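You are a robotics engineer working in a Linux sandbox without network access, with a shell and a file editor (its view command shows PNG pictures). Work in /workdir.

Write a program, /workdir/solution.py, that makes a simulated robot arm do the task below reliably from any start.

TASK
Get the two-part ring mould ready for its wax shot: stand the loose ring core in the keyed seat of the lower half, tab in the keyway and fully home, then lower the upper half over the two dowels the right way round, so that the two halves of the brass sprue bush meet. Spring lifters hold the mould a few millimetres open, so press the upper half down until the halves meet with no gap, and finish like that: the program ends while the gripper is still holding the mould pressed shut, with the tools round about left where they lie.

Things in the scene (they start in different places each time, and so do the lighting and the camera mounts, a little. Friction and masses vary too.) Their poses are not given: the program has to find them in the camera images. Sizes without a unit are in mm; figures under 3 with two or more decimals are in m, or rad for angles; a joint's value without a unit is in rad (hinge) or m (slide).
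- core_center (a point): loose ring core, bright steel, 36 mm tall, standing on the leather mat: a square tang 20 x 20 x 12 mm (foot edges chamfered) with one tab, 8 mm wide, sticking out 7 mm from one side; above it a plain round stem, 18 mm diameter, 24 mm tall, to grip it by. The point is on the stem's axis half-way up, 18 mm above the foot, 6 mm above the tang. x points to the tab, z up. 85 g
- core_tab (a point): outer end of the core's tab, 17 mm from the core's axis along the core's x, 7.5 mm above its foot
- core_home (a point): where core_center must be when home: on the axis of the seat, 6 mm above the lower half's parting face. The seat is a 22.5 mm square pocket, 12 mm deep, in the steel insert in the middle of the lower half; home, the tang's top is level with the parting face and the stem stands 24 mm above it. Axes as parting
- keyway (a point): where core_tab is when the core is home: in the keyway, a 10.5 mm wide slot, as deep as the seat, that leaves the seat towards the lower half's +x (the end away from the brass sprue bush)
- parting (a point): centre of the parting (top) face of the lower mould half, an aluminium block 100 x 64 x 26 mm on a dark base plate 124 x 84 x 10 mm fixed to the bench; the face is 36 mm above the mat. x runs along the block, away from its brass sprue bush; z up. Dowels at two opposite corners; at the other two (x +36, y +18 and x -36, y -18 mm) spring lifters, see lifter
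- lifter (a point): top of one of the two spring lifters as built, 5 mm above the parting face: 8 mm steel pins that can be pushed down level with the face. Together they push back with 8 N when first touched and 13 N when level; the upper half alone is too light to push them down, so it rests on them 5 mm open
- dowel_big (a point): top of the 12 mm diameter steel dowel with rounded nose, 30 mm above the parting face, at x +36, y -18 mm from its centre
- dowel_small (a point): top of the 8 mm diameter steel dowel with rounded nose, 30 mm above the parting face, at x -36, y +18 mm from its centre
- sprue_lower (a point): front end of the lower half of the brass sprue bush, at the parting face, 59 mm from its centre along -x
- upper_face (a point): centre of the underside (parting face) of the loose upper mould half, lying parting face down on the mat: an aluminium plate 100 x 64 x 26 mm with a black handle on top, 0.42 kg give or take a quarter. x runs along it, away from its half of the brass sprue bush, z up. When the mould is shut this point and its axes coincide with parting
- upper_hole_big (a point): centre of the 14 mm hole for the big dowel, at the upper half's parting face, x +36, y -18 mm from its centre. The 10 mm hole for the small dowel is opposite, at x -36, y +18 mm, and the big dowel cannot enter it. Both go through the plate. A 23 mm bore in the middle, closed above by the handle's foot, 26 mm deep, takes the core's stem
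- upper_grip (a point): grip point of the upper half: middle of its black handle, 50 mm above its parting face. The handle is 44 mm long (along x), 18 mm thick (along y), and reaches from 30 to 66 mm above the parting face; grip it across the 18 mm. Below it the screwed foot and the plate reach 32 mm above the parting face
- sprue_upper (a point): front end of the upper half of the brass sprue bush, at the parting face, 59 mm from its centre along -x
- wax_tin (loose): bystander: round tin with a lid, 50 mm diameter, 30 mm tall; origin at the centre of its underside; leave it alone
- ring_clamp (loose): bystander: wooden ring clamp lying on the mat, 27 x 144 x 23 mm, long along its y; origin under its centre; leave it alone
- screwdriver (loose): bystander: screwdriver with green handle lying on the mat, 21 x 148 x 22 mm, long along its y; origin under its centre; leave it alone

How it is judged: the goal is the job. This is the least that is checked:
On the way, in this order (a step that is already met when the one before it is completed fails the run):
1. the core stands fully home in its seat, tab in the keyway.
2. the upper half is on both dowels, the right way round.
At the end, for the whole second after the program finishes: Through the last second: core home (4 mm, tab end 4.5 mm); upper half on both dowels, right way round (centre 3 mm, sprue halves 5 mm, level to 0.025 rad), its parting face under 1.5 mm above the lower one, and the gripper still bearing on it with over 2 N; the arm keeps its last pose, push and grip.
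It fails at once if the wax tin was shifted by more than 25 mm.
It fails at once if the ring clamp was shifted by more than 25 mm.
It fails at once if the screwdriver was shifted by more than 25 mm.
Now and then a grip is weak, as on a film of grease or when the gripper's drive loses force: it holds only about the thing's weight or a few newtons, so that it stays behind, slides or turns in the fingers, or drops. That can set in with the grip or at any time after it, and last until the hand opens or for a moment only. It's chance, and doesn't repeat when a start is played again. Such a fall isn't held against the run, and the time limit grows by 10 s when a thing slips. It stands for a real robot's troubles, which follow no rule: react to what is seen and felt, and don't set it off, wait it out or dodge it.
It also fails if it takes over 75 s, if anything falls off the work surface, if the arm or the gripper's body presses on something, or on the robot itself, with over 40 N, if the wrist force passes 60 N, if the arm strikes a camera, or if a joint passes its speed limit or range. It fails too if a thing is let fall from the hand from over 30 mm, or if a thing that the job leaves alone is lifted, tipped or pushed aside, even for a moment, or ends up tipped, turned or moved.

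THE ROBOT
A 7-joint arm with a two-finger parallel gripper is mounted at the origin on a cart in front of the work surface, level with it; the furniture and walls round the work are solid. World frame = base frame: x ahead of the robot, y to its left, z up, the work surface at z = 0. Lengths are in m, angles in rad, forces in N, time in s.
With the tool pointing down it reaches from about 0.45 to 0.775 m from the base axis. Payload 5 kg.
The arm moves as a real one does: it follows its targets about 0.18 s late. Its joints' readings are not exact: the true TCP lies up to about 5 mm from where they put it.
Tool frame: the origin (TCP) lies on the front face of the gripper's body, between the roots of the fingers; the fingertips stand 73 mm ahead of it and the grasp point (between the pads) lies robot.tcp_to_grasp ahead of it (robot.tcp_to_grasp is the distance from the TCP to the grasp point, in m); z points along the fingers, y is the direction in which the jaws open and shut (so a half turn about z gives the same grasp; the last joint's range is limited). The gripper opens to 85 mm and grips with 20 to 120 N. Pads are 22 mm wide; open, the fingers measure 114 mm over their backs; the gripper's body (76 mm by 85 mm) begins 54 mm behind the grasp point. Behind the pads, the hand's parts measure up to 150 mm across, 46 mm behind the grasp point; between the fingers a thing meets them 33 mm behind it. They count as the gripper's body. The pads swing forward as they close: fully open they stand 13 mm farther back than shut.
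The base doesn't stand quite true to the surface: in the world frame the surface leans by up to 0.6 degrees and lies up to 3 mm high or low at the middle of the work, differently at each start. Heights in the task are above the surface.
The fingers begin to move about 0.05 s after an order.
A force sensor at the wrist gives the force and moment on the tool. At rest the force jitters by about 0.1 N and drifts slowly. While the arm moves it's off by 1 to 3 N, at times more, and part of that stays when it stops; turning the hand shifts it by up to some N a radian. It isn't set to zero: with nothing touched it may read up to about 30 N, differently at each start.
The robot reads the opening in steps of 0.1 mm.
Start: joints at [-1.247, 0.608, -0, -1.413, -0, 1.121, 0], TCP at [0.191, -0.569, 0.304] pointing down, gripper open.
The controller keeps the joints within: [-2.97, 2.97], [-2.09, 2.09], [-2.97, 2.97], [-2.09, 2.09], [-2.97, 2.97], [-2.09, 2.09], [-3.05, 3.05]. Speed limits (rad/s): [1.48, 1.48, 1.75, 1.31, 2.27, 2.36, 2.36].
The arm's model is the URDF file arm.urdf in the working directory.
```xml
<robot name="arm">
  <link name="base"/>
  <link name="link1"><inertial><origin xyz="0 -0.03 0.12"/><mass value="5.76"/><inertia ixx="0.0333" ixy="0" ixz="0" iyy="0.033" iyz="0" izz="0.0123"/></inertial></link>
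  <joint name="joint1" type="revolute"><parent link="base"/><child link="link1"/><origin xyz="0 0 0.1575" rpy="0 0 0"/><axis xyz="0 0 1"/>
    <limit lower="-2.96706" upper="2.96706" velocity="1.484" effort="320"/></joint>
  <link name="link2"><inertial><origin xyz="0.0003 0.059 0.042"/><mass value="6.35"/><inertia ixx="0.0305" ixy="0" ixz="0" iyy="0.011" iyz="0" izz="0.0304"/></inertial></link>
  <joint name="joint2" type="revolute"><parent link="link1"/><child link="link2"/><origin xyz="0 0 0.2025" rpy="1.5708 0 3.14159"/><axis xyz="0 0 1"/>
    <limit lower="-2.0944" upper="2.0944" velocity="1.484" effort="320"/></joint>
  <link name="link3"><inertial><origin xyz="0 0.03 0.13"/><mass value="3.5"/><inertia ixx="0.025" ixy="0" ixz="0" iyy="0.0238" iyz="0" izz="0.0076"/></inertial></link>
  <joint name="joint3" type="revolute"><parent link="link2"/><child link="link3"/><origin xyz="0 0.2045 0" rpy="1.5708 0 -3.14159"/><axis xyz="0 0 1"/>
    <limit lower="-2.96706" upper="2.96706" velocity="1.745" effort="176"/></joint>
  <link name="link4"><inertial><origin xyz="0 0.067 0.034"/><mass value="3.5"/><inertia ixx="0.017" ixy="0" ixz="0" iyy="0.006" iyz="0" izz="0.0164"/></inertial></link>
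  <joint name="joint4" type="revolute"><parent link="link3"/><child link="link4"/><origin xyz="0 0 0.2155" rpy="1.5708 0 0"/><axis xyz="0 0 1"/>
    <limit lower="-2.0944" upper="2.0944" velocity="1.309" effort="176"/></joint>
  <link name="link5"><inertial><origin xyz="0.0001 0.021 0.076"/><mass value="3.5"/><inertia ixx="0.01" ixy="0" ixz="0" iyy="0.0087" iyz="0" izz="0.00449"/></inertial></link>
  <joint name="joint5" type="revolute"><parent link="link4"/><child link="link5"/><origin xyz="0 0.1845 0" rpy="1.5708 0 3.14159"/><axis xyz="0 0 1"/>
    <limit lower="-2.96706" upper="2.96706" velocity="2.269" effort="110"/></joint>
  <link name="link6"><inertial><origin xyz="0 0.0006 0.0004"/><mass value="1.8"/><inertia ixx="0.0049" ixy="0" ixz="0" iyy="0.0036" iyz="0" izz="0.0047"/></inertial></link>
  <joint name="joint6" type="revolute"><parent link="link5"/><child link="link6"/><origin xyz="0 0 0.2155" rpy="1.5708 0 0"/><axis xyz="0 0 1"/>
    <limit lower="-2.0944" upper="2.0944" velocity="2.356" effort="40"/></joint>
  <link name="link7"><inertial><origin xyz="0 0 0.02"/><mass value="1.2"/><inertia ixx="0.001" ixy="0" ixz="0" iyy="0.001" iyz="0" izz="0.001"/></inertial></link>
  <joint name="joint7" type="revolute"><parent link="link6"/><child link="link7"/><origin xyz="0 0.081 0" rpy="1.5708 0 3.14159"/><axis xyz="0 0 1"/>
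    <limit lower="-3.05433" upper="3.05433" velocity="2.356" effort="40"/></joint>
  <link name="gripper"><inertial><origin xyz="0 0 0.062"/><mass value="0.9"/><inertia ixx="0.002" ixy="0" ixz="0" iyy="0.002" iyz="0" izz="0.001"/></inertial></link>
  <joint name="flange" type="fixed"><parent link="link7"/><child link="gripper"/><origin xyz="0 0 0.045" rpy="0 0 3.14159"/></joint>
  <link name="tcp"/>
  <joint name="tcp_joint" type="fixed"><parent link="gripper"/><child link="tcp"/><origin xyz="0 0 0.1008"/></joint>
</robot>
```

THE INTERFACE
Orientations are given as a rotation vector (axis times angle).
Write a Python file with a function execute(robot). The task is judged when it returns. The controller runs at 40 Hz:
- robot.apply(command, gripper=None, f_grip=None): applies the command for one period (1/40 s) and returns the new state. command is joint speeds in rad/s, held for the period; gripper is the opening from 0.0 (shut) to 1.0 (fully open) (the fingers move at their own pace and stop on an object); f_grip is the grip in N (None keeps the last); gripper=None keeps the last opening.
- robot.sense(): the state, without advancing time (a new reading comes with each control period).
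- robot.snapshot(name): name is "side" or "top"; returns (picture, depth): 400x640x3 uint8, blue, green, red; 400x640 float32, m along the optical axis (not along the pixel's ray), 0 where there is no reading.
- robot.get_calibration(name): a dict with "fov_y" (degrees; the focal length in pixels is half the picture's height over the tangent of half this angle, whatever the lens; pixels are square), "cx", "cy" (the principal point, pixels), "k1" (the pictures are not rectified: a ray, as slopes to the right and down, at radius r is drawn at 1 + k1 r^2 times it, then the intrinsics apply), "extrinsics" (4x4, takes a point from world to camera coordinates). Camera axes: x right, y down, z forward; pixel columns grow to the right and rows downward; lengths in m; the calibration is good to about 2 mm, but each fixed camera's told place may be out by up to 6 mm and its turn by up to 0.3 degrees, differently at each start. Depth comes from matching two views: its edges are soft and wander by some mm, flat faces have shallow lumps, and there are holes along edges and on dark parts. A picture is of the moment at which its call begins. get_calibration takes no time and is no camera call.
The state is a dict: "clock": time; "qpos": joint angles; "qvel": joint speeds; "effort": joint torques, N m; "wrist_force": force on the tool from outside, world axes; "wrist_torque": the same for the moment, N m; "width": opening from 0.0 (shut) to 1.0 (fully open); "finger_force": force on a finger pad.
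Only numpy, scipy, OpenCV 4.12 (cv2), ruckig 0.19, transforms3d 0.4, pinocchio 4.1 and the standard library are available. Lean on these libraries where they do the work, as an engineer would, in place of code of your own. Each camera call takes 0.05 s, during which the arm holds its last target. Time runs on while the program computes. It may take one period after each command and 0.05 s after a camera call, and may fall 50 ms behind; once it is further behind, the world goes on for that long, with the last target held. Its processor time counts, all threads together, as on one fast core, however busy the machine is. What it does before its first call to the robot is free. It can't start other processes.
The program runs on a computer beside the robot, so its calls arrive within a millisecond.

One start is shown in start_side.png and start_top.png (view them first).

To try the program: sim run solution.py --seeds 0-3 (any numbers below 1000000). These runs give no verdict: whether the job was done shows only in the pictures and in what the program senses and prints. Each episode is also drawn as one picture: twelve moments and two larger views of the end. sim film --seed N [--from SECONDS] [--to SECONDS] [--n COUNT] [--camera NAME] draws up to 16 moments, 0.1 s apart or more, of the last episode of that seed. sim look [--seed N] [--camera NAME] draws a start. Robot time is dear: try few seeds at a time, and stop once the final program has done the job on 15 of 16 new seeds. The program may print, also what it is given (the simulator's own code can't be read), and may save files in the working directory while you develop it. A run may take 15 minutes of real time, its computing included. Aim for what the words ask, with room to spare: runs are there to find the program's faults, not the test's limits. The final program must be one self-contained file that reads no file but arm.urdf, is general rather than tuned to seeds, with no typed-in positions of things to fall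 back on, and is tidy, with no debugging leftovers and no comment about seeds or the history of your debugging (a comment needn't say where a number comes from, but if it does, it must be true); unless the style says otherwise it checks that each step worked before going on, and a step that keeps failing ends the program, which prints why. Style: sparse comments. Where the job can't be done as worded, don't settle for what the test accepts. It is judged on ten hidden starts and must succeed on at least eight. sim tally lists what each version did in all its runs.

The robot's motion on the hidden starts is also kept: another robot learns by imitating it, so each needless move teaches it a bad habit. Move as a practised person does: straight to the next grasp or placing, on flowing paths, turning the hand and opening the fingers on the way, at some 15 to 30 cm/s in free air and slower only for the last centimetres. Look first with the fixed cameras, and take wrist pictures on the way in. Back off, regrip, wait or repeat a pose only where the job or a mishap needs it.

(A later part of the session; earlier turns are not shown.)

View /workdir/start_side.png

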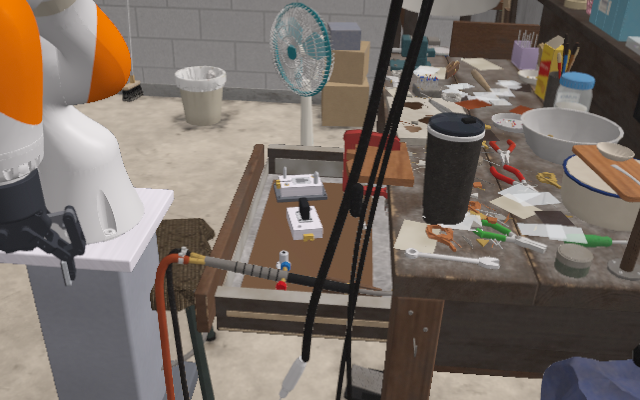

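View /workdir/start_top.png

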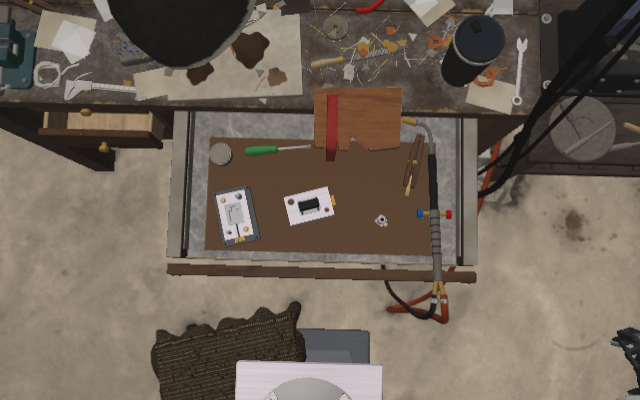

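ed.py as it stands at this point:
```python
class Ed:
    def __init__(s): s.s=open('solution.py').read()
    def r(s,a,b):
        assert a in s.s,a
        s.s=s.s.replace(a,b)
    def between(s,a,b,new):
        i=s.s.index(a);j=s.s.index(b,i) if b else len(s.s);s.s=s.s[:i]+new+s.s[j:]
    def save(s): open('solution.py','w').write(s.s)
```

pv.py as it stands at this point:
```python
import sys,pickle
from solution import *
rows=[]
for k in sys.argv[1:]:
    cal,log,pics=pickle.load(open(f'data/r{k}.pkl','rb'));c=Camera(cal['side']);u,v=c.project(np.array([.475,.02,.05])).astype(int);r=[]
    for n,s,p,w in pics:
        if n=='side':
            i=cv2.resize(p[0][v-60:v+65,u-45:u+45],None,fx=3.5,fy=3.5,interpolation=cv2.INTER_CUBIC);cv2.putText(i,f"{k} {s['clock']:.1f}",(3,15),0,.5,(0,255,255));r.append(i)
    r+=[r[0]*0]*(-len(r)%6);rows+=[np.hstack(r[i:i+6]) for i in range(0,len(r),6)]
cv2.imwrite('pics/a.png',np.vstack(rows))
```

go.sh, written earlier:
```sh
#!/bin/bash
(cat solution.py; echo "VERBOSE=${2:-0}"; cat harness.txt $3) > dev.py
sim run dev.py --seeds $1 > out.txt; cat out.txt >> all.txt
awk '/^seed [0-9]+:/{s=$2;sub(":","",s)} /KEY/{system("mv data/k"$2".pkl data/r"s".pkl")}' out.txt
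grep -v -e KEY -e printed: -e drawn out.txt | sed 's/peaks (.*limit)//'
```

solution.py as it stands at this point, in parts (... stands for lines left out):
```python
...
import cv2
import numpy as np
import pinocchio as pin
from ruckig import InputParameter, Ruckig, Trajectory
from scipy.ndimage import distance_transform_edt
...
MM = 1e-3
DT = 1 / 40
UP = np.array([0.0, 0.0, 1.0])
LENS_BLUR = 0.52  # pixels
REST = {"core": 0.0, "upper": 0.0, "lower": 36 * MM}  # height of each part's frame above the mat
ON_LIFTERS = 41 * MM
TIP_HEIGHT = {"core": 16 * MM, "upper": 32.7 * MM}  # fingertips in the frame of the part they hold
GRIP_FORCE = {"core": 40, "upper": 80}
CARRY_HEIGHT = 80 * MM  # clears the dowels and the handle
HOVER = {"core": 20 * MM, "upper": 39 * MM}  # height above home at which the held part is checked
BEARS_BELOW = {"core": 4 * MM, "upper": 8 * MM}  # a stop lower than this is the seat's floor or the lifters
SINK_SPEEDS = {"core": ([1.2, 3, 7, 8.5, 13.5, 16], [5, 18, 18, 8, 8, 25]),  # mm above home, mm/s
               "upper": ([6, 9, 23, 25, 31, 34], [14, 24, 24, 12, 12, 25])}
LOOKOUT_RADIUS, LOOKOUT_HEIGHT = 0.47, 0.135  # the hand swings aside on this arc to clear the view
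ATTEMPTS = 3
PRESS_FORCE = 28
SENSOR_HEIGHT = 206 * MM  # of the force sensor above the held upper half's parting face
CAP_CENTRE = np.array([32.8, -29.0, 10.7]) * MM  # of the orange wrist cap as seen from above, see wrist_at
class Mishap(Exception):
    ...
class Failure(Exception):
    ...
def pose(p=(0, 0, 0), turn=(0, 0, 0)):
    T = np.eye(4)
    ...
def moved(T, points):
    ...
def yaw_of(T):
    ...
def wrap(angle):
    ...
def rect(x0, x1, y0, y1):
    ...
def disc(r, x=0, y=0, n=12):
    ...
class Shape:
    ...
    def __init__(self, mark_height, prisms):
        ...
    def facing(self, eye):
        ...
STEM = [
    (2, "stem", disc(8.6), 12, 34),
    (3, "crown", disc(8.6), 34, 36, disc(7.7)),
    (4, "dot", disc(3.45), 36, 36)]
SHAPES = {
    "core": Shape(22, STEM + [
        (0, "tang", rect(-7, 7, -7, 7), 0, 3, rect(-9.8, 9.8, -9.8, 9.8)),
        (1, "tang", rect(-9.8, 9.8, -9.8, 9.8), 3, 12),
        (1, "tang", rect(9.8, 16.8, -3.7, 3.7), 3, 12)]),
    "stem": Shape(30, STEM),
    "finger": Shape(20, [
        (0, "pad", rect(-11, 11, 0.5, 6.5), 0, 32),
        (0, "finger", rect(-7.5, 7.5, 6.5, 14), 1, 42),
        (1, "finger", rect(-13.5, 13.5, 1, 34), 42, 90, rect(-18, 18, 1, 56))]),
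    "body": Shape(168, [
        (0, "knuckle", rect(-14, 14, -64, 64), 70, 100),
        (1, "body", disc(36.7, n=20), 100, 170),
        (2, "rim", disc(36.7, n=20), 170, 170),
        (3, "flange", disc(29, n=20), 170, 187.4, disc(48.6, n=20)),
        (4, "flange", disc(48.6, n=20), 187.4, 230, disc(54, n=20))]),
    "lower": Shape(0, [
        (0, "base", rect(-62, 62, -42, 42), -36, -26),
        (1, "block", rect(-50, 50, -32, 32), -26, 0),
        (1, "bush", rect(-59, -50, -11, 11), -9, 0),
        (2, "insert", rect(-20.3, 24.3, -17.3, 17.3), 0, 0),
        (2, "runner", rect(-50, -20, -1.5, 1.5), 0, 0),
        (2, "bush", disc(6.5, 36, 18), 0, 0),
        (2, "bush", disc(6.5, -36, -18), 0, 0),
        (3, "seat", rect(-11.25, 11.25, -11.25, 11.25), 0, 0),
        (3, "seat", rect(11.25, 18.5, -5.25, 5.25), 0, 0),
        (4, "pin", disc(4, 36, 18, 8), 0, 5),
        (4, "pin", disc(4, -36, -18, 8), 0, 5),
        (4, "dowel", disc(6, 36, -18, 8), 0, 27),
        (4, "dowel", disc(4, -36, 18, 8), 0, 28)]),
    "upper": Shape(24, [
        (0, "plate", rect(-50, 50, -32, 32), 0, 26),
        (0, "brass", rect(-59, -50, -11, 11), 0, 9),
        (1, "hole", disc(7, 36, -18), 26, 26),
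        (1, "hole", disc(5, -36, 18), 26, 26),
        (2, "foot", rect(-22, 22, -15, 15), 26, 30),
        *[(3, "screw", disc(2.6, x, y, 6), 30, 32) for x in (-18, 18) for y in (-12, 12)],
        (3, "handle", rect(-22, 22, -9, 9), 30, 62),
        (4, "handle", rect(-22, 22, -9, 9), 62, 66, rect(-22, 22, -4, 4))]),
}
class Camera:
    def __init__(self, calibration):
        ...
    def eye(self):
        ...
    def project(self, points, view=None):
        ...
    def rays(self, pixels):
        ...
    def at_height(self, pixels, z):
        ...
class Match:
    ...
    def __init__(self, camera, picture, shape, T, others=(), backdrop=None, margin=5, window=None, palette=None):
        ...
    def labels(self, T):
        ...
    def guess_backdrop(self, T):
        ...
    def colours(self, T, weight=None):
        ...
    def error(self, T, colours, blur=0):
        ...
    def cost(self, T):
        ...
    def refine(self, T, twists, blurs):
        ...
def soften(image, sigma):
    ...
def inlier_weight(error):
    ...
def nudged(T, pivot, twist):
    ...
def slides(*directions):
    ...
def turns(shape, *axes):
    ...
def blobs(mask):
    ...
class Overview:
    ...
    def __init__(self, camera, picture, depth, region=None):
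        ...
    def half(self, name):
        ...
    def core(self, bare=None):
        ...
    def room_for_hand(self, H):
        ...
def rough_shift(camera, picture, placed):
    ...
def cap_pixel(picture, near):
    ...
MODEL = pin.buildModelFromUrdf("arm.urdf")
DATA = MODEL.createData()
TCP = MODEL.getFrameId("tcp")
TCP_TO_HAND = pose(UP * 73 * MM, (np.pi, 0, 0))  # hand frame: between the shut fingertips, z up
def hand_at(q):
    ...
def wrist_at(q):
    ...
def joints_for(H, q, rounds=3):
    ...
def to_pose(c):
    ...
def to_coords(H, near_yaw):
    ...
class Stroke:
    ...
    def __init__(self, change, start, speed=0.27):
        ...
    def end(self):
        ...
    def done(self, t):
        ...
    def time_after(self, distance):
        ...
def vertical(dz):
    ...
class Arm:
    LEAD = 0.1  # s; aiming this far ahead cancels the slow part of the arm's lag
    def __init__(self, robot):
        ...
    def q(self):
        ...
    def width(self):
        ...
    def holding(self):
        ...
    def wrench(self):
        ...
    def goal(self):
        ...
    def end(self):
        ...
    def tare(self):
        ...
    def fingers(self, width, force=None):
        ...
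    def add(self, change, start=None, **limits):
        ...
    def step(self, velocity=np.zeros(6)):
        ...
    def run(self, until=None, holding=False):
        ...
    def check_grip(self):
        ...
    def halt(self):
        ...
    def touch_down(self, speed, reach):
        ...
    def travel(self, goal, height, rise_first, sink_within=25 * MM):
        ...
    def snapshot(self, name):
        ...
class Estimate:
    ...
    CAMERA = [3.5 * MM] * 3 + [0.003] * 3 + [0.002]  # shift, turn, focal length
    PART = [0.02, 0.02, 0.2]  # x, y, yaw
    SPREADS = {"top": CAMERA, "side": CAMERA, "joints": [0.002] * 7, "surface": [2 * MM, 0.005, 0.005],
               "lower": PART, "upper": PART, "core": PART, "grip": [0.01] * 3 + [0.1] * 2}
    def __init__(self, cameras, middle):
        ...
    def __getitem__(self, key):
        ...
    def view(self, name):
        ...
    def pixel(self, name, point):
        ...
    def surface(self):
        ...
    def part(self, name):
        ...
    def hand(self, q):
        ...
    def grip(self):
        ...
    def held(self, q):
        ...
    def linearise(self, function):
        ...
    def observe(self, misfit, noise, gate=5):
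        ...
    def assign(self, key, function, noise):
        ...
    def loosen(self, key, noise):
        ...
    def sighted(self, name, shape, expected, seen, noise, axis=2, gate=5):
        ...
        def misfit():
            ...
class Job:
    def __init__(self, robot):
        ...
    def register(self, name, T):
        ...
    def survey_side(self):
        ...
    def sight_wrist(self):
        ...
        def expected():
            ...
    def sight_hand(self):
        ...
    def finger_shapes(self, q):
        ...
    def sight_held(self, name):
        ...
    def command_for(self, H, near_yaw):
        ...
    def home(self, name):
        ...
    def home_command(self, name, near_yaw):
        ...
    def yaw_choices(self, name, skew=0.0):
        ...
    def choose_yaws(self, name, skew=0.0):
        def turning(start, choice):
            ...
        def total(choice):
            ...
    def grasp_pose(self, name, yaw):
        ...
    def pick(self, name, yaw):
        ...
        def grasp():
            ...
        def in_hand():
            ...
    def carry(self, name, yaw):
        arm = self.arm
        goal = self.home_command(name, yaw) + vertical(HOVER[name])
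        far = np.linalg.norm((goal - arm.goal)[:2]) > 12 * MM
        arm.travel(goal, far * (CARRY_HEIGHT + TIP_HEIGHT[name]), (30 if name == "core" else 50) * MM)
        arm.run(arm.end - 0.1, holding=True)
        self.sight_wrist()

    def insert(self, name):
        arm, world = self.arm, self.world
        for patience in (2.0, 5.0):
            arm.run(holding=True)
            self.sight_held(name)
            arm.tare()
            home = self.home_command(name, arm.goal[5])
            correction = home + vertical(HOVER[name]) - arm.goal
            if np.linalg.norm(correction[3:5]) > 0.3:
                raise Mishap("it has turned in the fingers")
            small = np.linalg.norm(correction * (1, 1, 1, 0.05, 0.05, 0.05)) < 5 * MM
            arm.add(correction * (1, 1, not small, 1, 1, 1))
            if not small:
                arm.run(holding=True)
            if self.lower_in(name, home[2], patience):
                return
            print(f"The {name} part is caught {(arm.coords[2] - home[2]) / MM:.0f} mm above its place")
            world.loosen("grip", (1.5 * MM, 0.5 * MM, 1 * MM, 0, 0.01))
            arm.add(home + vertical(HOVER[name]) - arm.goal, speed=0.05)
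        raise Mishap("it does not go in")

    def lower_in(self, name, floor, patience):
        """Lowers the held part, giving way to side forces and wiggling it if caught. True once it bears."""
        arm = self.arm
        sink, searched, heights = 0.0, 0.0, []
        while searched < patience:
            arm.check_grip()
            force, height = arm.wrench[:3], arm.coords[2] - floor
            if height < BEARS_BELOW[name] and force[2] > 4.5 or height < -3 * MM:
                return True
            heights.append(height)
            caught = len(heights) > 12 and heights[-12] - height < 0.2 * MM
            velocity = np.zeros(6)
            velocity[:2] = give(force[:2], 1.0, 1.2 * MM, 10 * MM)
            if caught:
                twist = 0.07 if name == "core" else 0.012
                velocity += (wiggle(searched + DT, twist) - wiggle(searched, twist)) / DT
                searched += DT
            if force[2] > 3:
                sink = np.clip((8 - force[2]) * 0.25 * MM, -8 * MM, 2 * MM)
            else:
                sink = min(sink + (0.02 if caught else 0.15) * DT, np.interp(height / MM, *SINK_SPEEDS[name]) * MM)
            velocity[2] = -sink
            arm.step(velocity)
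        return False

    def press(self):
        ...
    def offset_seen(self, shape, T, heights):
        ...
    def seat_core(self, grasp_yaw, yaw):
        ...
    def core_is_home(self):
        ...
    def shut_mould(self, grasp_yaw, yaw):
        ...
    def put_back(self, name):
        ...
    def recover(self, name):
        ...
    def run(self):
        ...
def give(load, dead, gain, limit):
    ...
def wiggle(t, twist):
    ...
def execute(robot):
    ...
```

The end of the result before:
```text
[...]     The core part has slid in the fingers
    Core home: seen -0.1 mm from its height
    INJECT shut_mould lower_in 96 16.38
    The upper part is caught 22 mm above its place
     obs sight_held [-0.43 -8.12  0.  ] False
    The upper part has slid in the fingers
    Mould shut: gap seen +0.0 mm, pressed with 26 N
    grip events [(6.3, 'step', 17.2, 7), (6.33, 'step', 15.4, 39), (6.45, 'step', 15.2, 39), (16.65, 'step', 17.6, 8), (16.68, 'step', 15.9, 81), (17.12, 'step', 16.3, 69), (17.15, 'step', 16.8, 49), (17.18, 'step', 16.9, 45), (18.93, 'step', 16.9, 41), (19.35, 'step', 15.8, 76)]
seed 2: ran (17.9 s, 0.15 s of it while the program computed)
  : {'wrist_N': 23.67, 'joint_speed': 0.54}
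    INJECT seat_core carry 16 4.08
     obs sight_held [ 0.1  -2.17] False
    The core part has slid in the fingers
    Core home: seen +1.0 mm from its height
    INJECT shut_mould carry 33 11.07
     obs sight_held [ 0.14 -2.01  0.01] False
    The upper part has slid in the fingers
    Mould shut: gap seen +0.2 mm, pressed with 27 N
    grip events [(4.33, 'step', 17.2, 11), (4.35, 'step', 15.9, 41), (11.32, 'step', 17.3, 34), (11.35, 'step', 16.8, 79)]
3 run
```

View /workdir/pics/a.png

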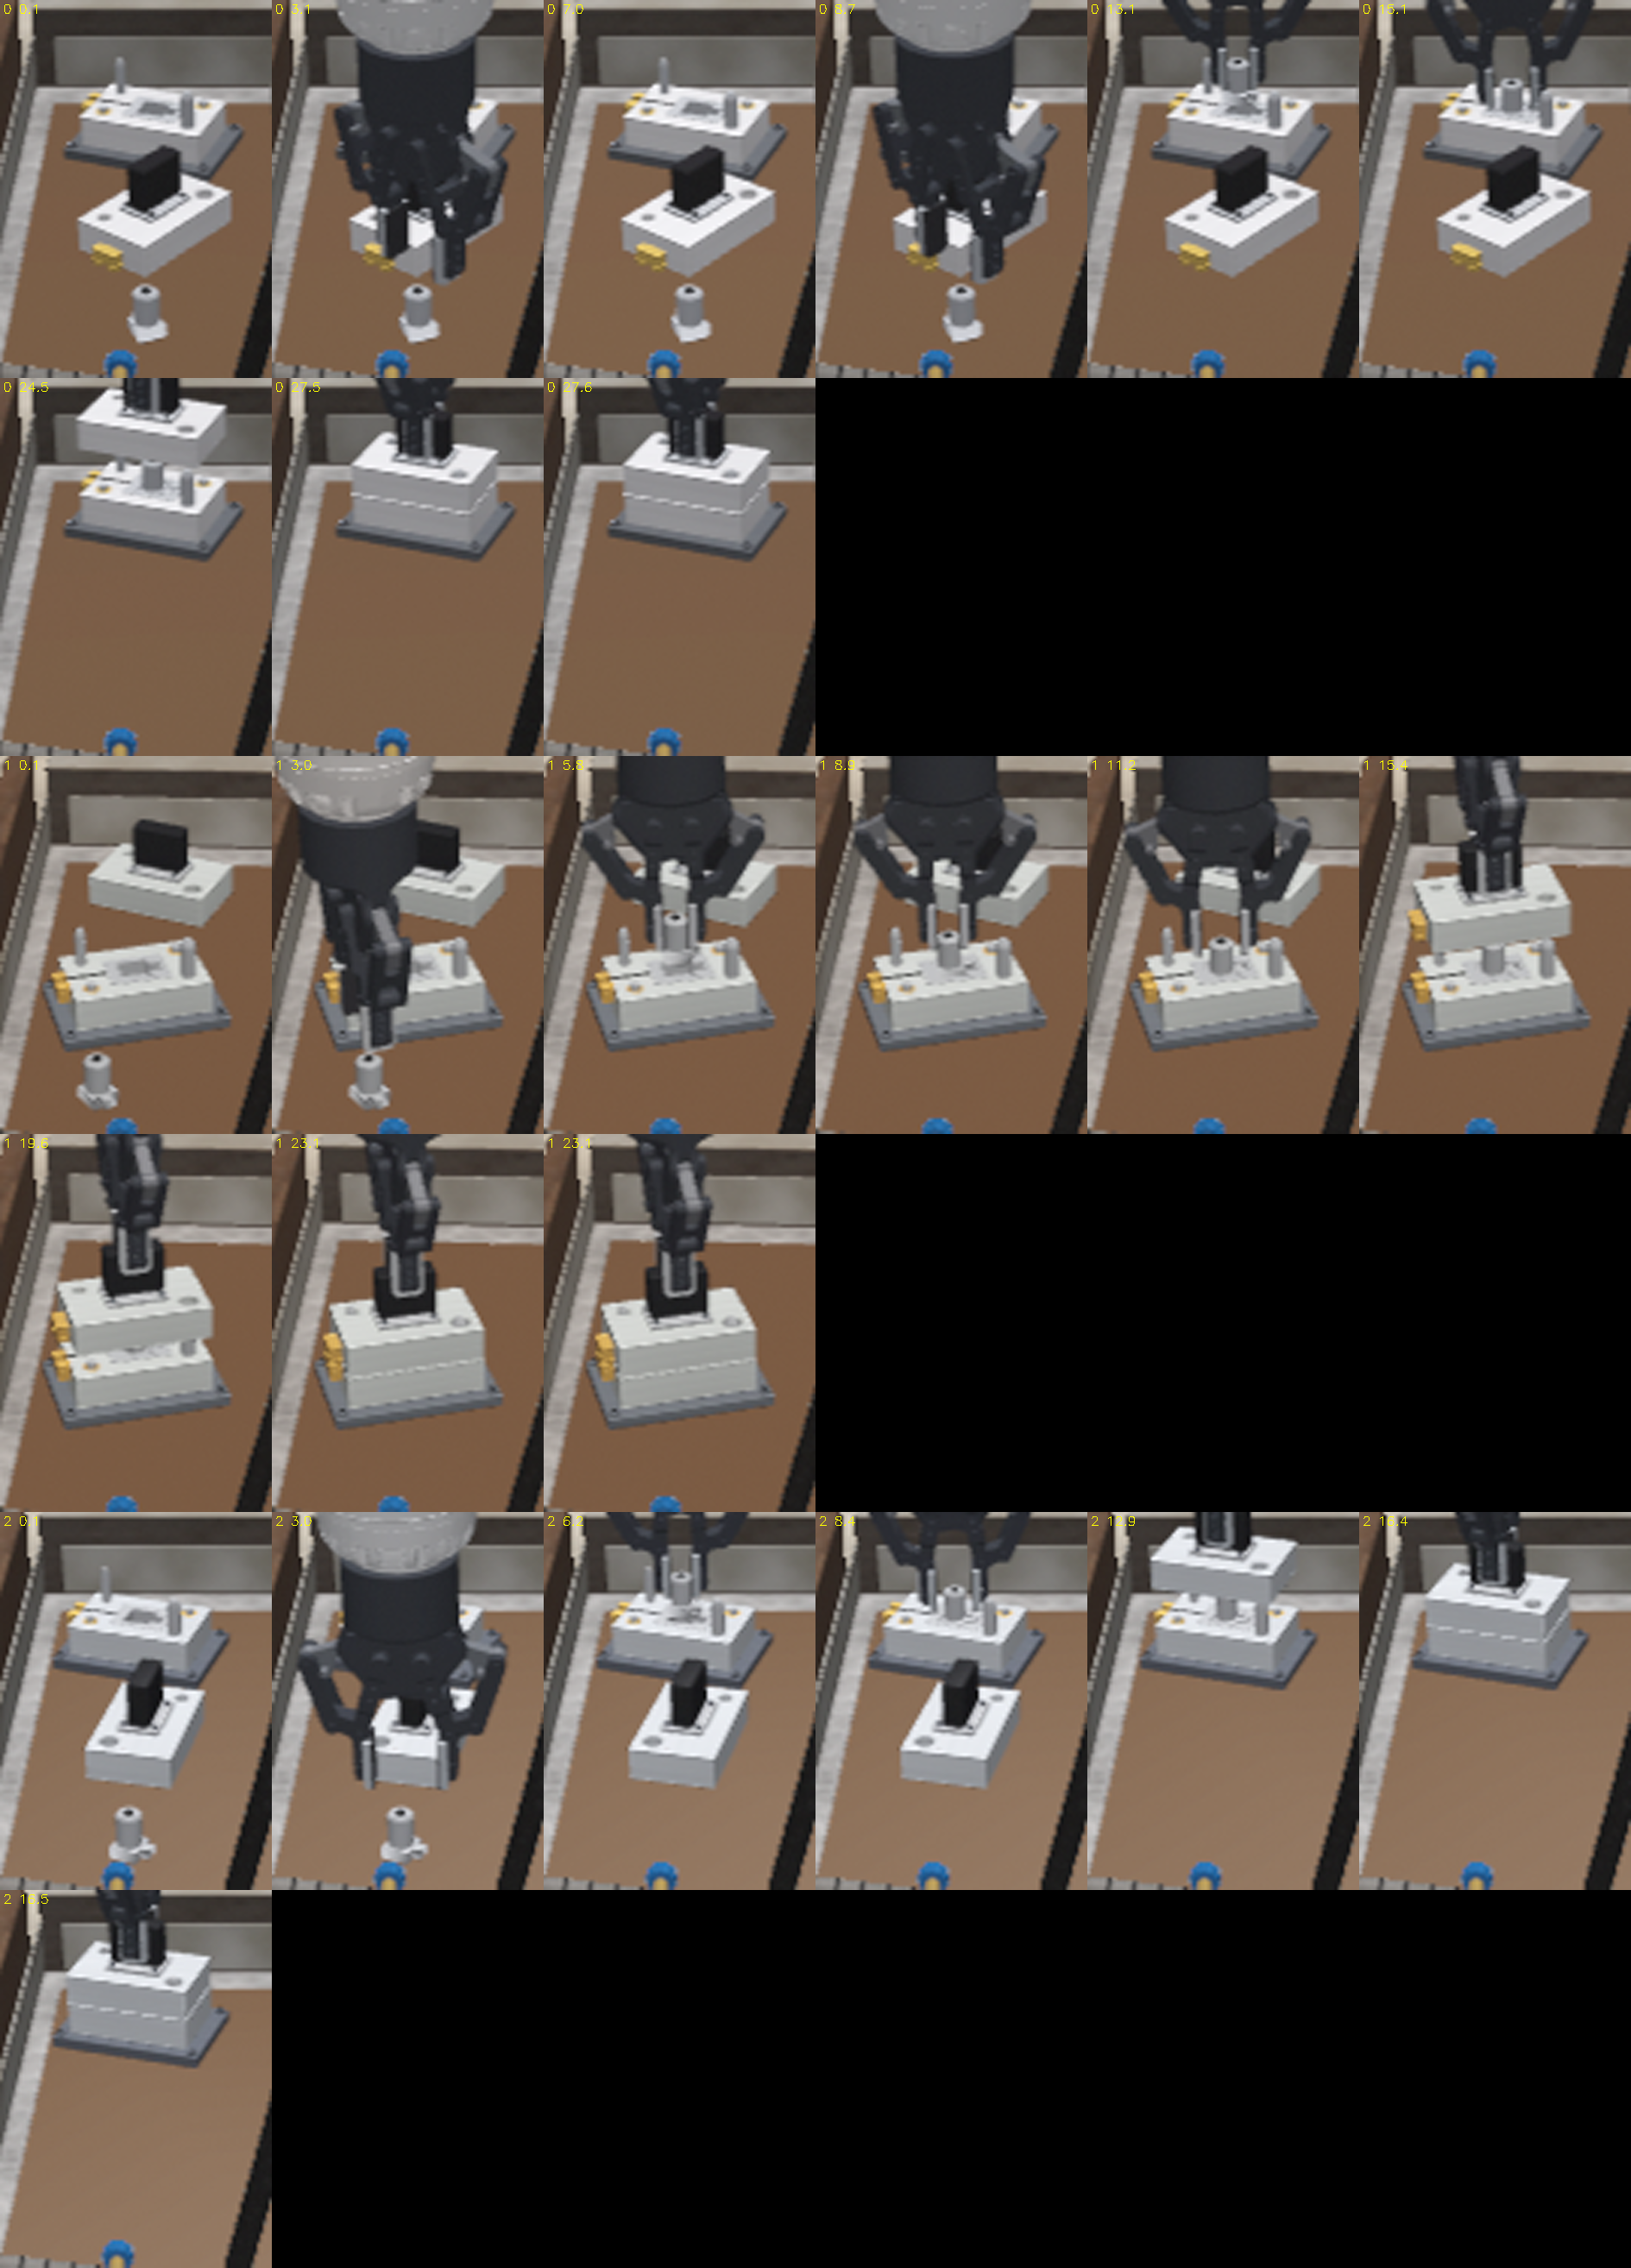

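```bash
cd /workdir; python3 - <<'E'
from ed import *
e=Ed()
e.between("    def insert(","    def lower_in",'''    def insert(self, name):
        arm, world = self.arm, self.world
        arm.run(holding=True)
        self.sight_held(name)
        floor = self.line_up(name)
        for patience in (0.0, 2.5, 5.0):
            if self.lower_in(name, floor, patience):
                return
            q, height = arm.q, arm.coords[2] - floor
            print(f"The {name} part is caught {height / MM:.0f} mm early")
            world.loosen("grip", (2 * MM, 1 * MM, 1 * MM, 0, 0.01))
            if name == "core" and abs(height - 12.3 * MM) < 1.5 * MM:
                world.observe(lambda: (world.held(q) - world.part("lower"))[2:3, 3], [0.4 * MM])
            self.sight_held(name)
            offset = arm.coords - self.home_command(name, arm.coords[5])
            if offset[2] < BEARS_BELOW[name]:
                return
            floor = arm.coords[2] - offset[2]
            if patience or np.linalg.norm(offset[:2]) > 2.5 * MM:
                arm.add(vertical(max(HOVER[name] - offset[2], 0)), speed=0.04)
                arm.run(holding=True)
                floor = self.line_up(name)
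        raise Mishap("it does not go in")

    def line_up(self, name):
        """Brings the held part over its place and returns the hand's height for when it is home."""
        arm = self.arm
        home = self.home_command(name, arm.goal[5])
        correction = home + vertical(HOVER[name]) - arm.goal
        if np.linalg.norm(correction[3:5]) > 0.2:
            raise Mishap("it has turned in the fingers")
        if np.linalg.norm(correction * (1, 1, 1, 0.05, 0.05, 0.05)) < 5 * MM:
            arm.add(correction * (1, 1, 0, 1, 1, 1))
        else:
            arm.add(correction, speed=0.05)
            arm.run(holding=True)
        arm.tare()
        return home[2]

''')
e.r("while searched < patience:","while searched <= patience:")
e.r("caught = len(heights) > 12 and heights[-12] - height < 0.2 * MM","caught = len(heights) > 16 and abs(heights[-16] - height) < 0.25 * MM")
e.save()
s=open('fault.txt').read();s=s[:s.index("FAULTS={")]
s+='''FAULTS={197937:[('seat_core','lower_in',lambda z:True,10,22),('shut_mould','lower_in',lambda z:z<98,10,22)]}
_ji=Job.__init__
def _j(s,r):
    _ji(s,r);s.k=int(abs(s.top.told[0][3])*1e9)%1000000;s.n={}
Job.__init__=_j
_lu=Job.line_up
def _l(s,name):
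    s.n[name]=n=s.n.get(name,0)+1;g=s.world['grip']
    if s.k==841676 and n==1:
        if name=='core': g[3]+=.15
        else: raise Mishap('INJECTED')
    if s.k==506093 and n==1: g[0]+=.005
    if s.k==191744 and n==1 and name=='core': g[0]+=.007;g[3]+=.6
    return _lu(s,name)
Job.line_up=_l
_li=Job.lower_in
def _i(s,name,*a):
    r=_li(s,name,*a)
    if s.n[name]==1 and (s.k==197937 or s.k==191744 and name=='core'):
        s.arm.fingers(.028);s.n[name]=2;raise Mishap('INJECTED loss')
    return r
Job.lower_in=_i
'''
open('fault.txt','w').write(s)
E
./go.sh 1,3,4,5 0 fault.txt | cut -c1-200; python3 pv.py 1 5
```

View /workdir/pics/a.png

```text
seed 1: ran (21.87 s, 0.17 s of it while the program computed)
  : {'wrist_N': 45.46, 'joint_speed': 0.68}
    INJECT seat_core lower_in 60 5.92
    Trouble with the core part: INJECTED loss
    Core home: seen +0.3 mm from its height
    INJECT shut_mould lower_in 98 14.09
    Trouble with the upper part: INJECTED loss
    Mould shut: gap seen -0.2 mm, pressed with 27 N
    grip events [(6.24, 'step', 19.6, 0), (6.27, 'step', 16.3, 21), (6.29, 'step', 15.2, 38), (6.52, 'step', 15.0, 39), (14.42, 'step', 19.6, 0), (14.44, 'step', 16.6, 47), (14.47, 'step', 15.8, 79)]
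seed 3: ran (28.44 s, 0.14 s of it while the program computed)
  : {'wrist_N': 29.0, 'joint_speed': 0.85}
    Core home: seen +0.6 mm from its height
     obs seat_core [0.25 0.54 4.13] False
    Trouble with the upper part: INJECTED
    Mould shut: gap seen -0.8 mm, pressed with 26 N
seed 4: ran (20.32 s, 0.14 s of it while the program computed)
  : {'wrist_N': 24.76, 'joint_speed': 0.47}
    The core part is caught 12 mm early
    Core home: seen +0.8 mm from its height
    The upper part is caught 29 mm early
    Mould shut: gap seen -0.2 mm, pressed with 26 N
seed 5: ran (17.75 s, 0.4 s of it while the program computed)
  : {'wrist_N': 20.45, 'joint_speed': 0.64}
    Trouble with the core part: it slipped out of the fingers
    Trouble with the core part: INJECTED loss
    Stopped: the core part has toppled, lies askew or is out of sight
    grip events [(4.28, 'step', 16.6, 33), (4.3, 'step', 17.3, 12), (4.33, 'step', 17.6, 5), (4.38, 'step', 17.6, 4), (4.4, 'step', 17.6, 3), (4.45, 'step', 17.6, 2), (4.47, 'step', 16.5, 0), (4.5, 's
4 run
```

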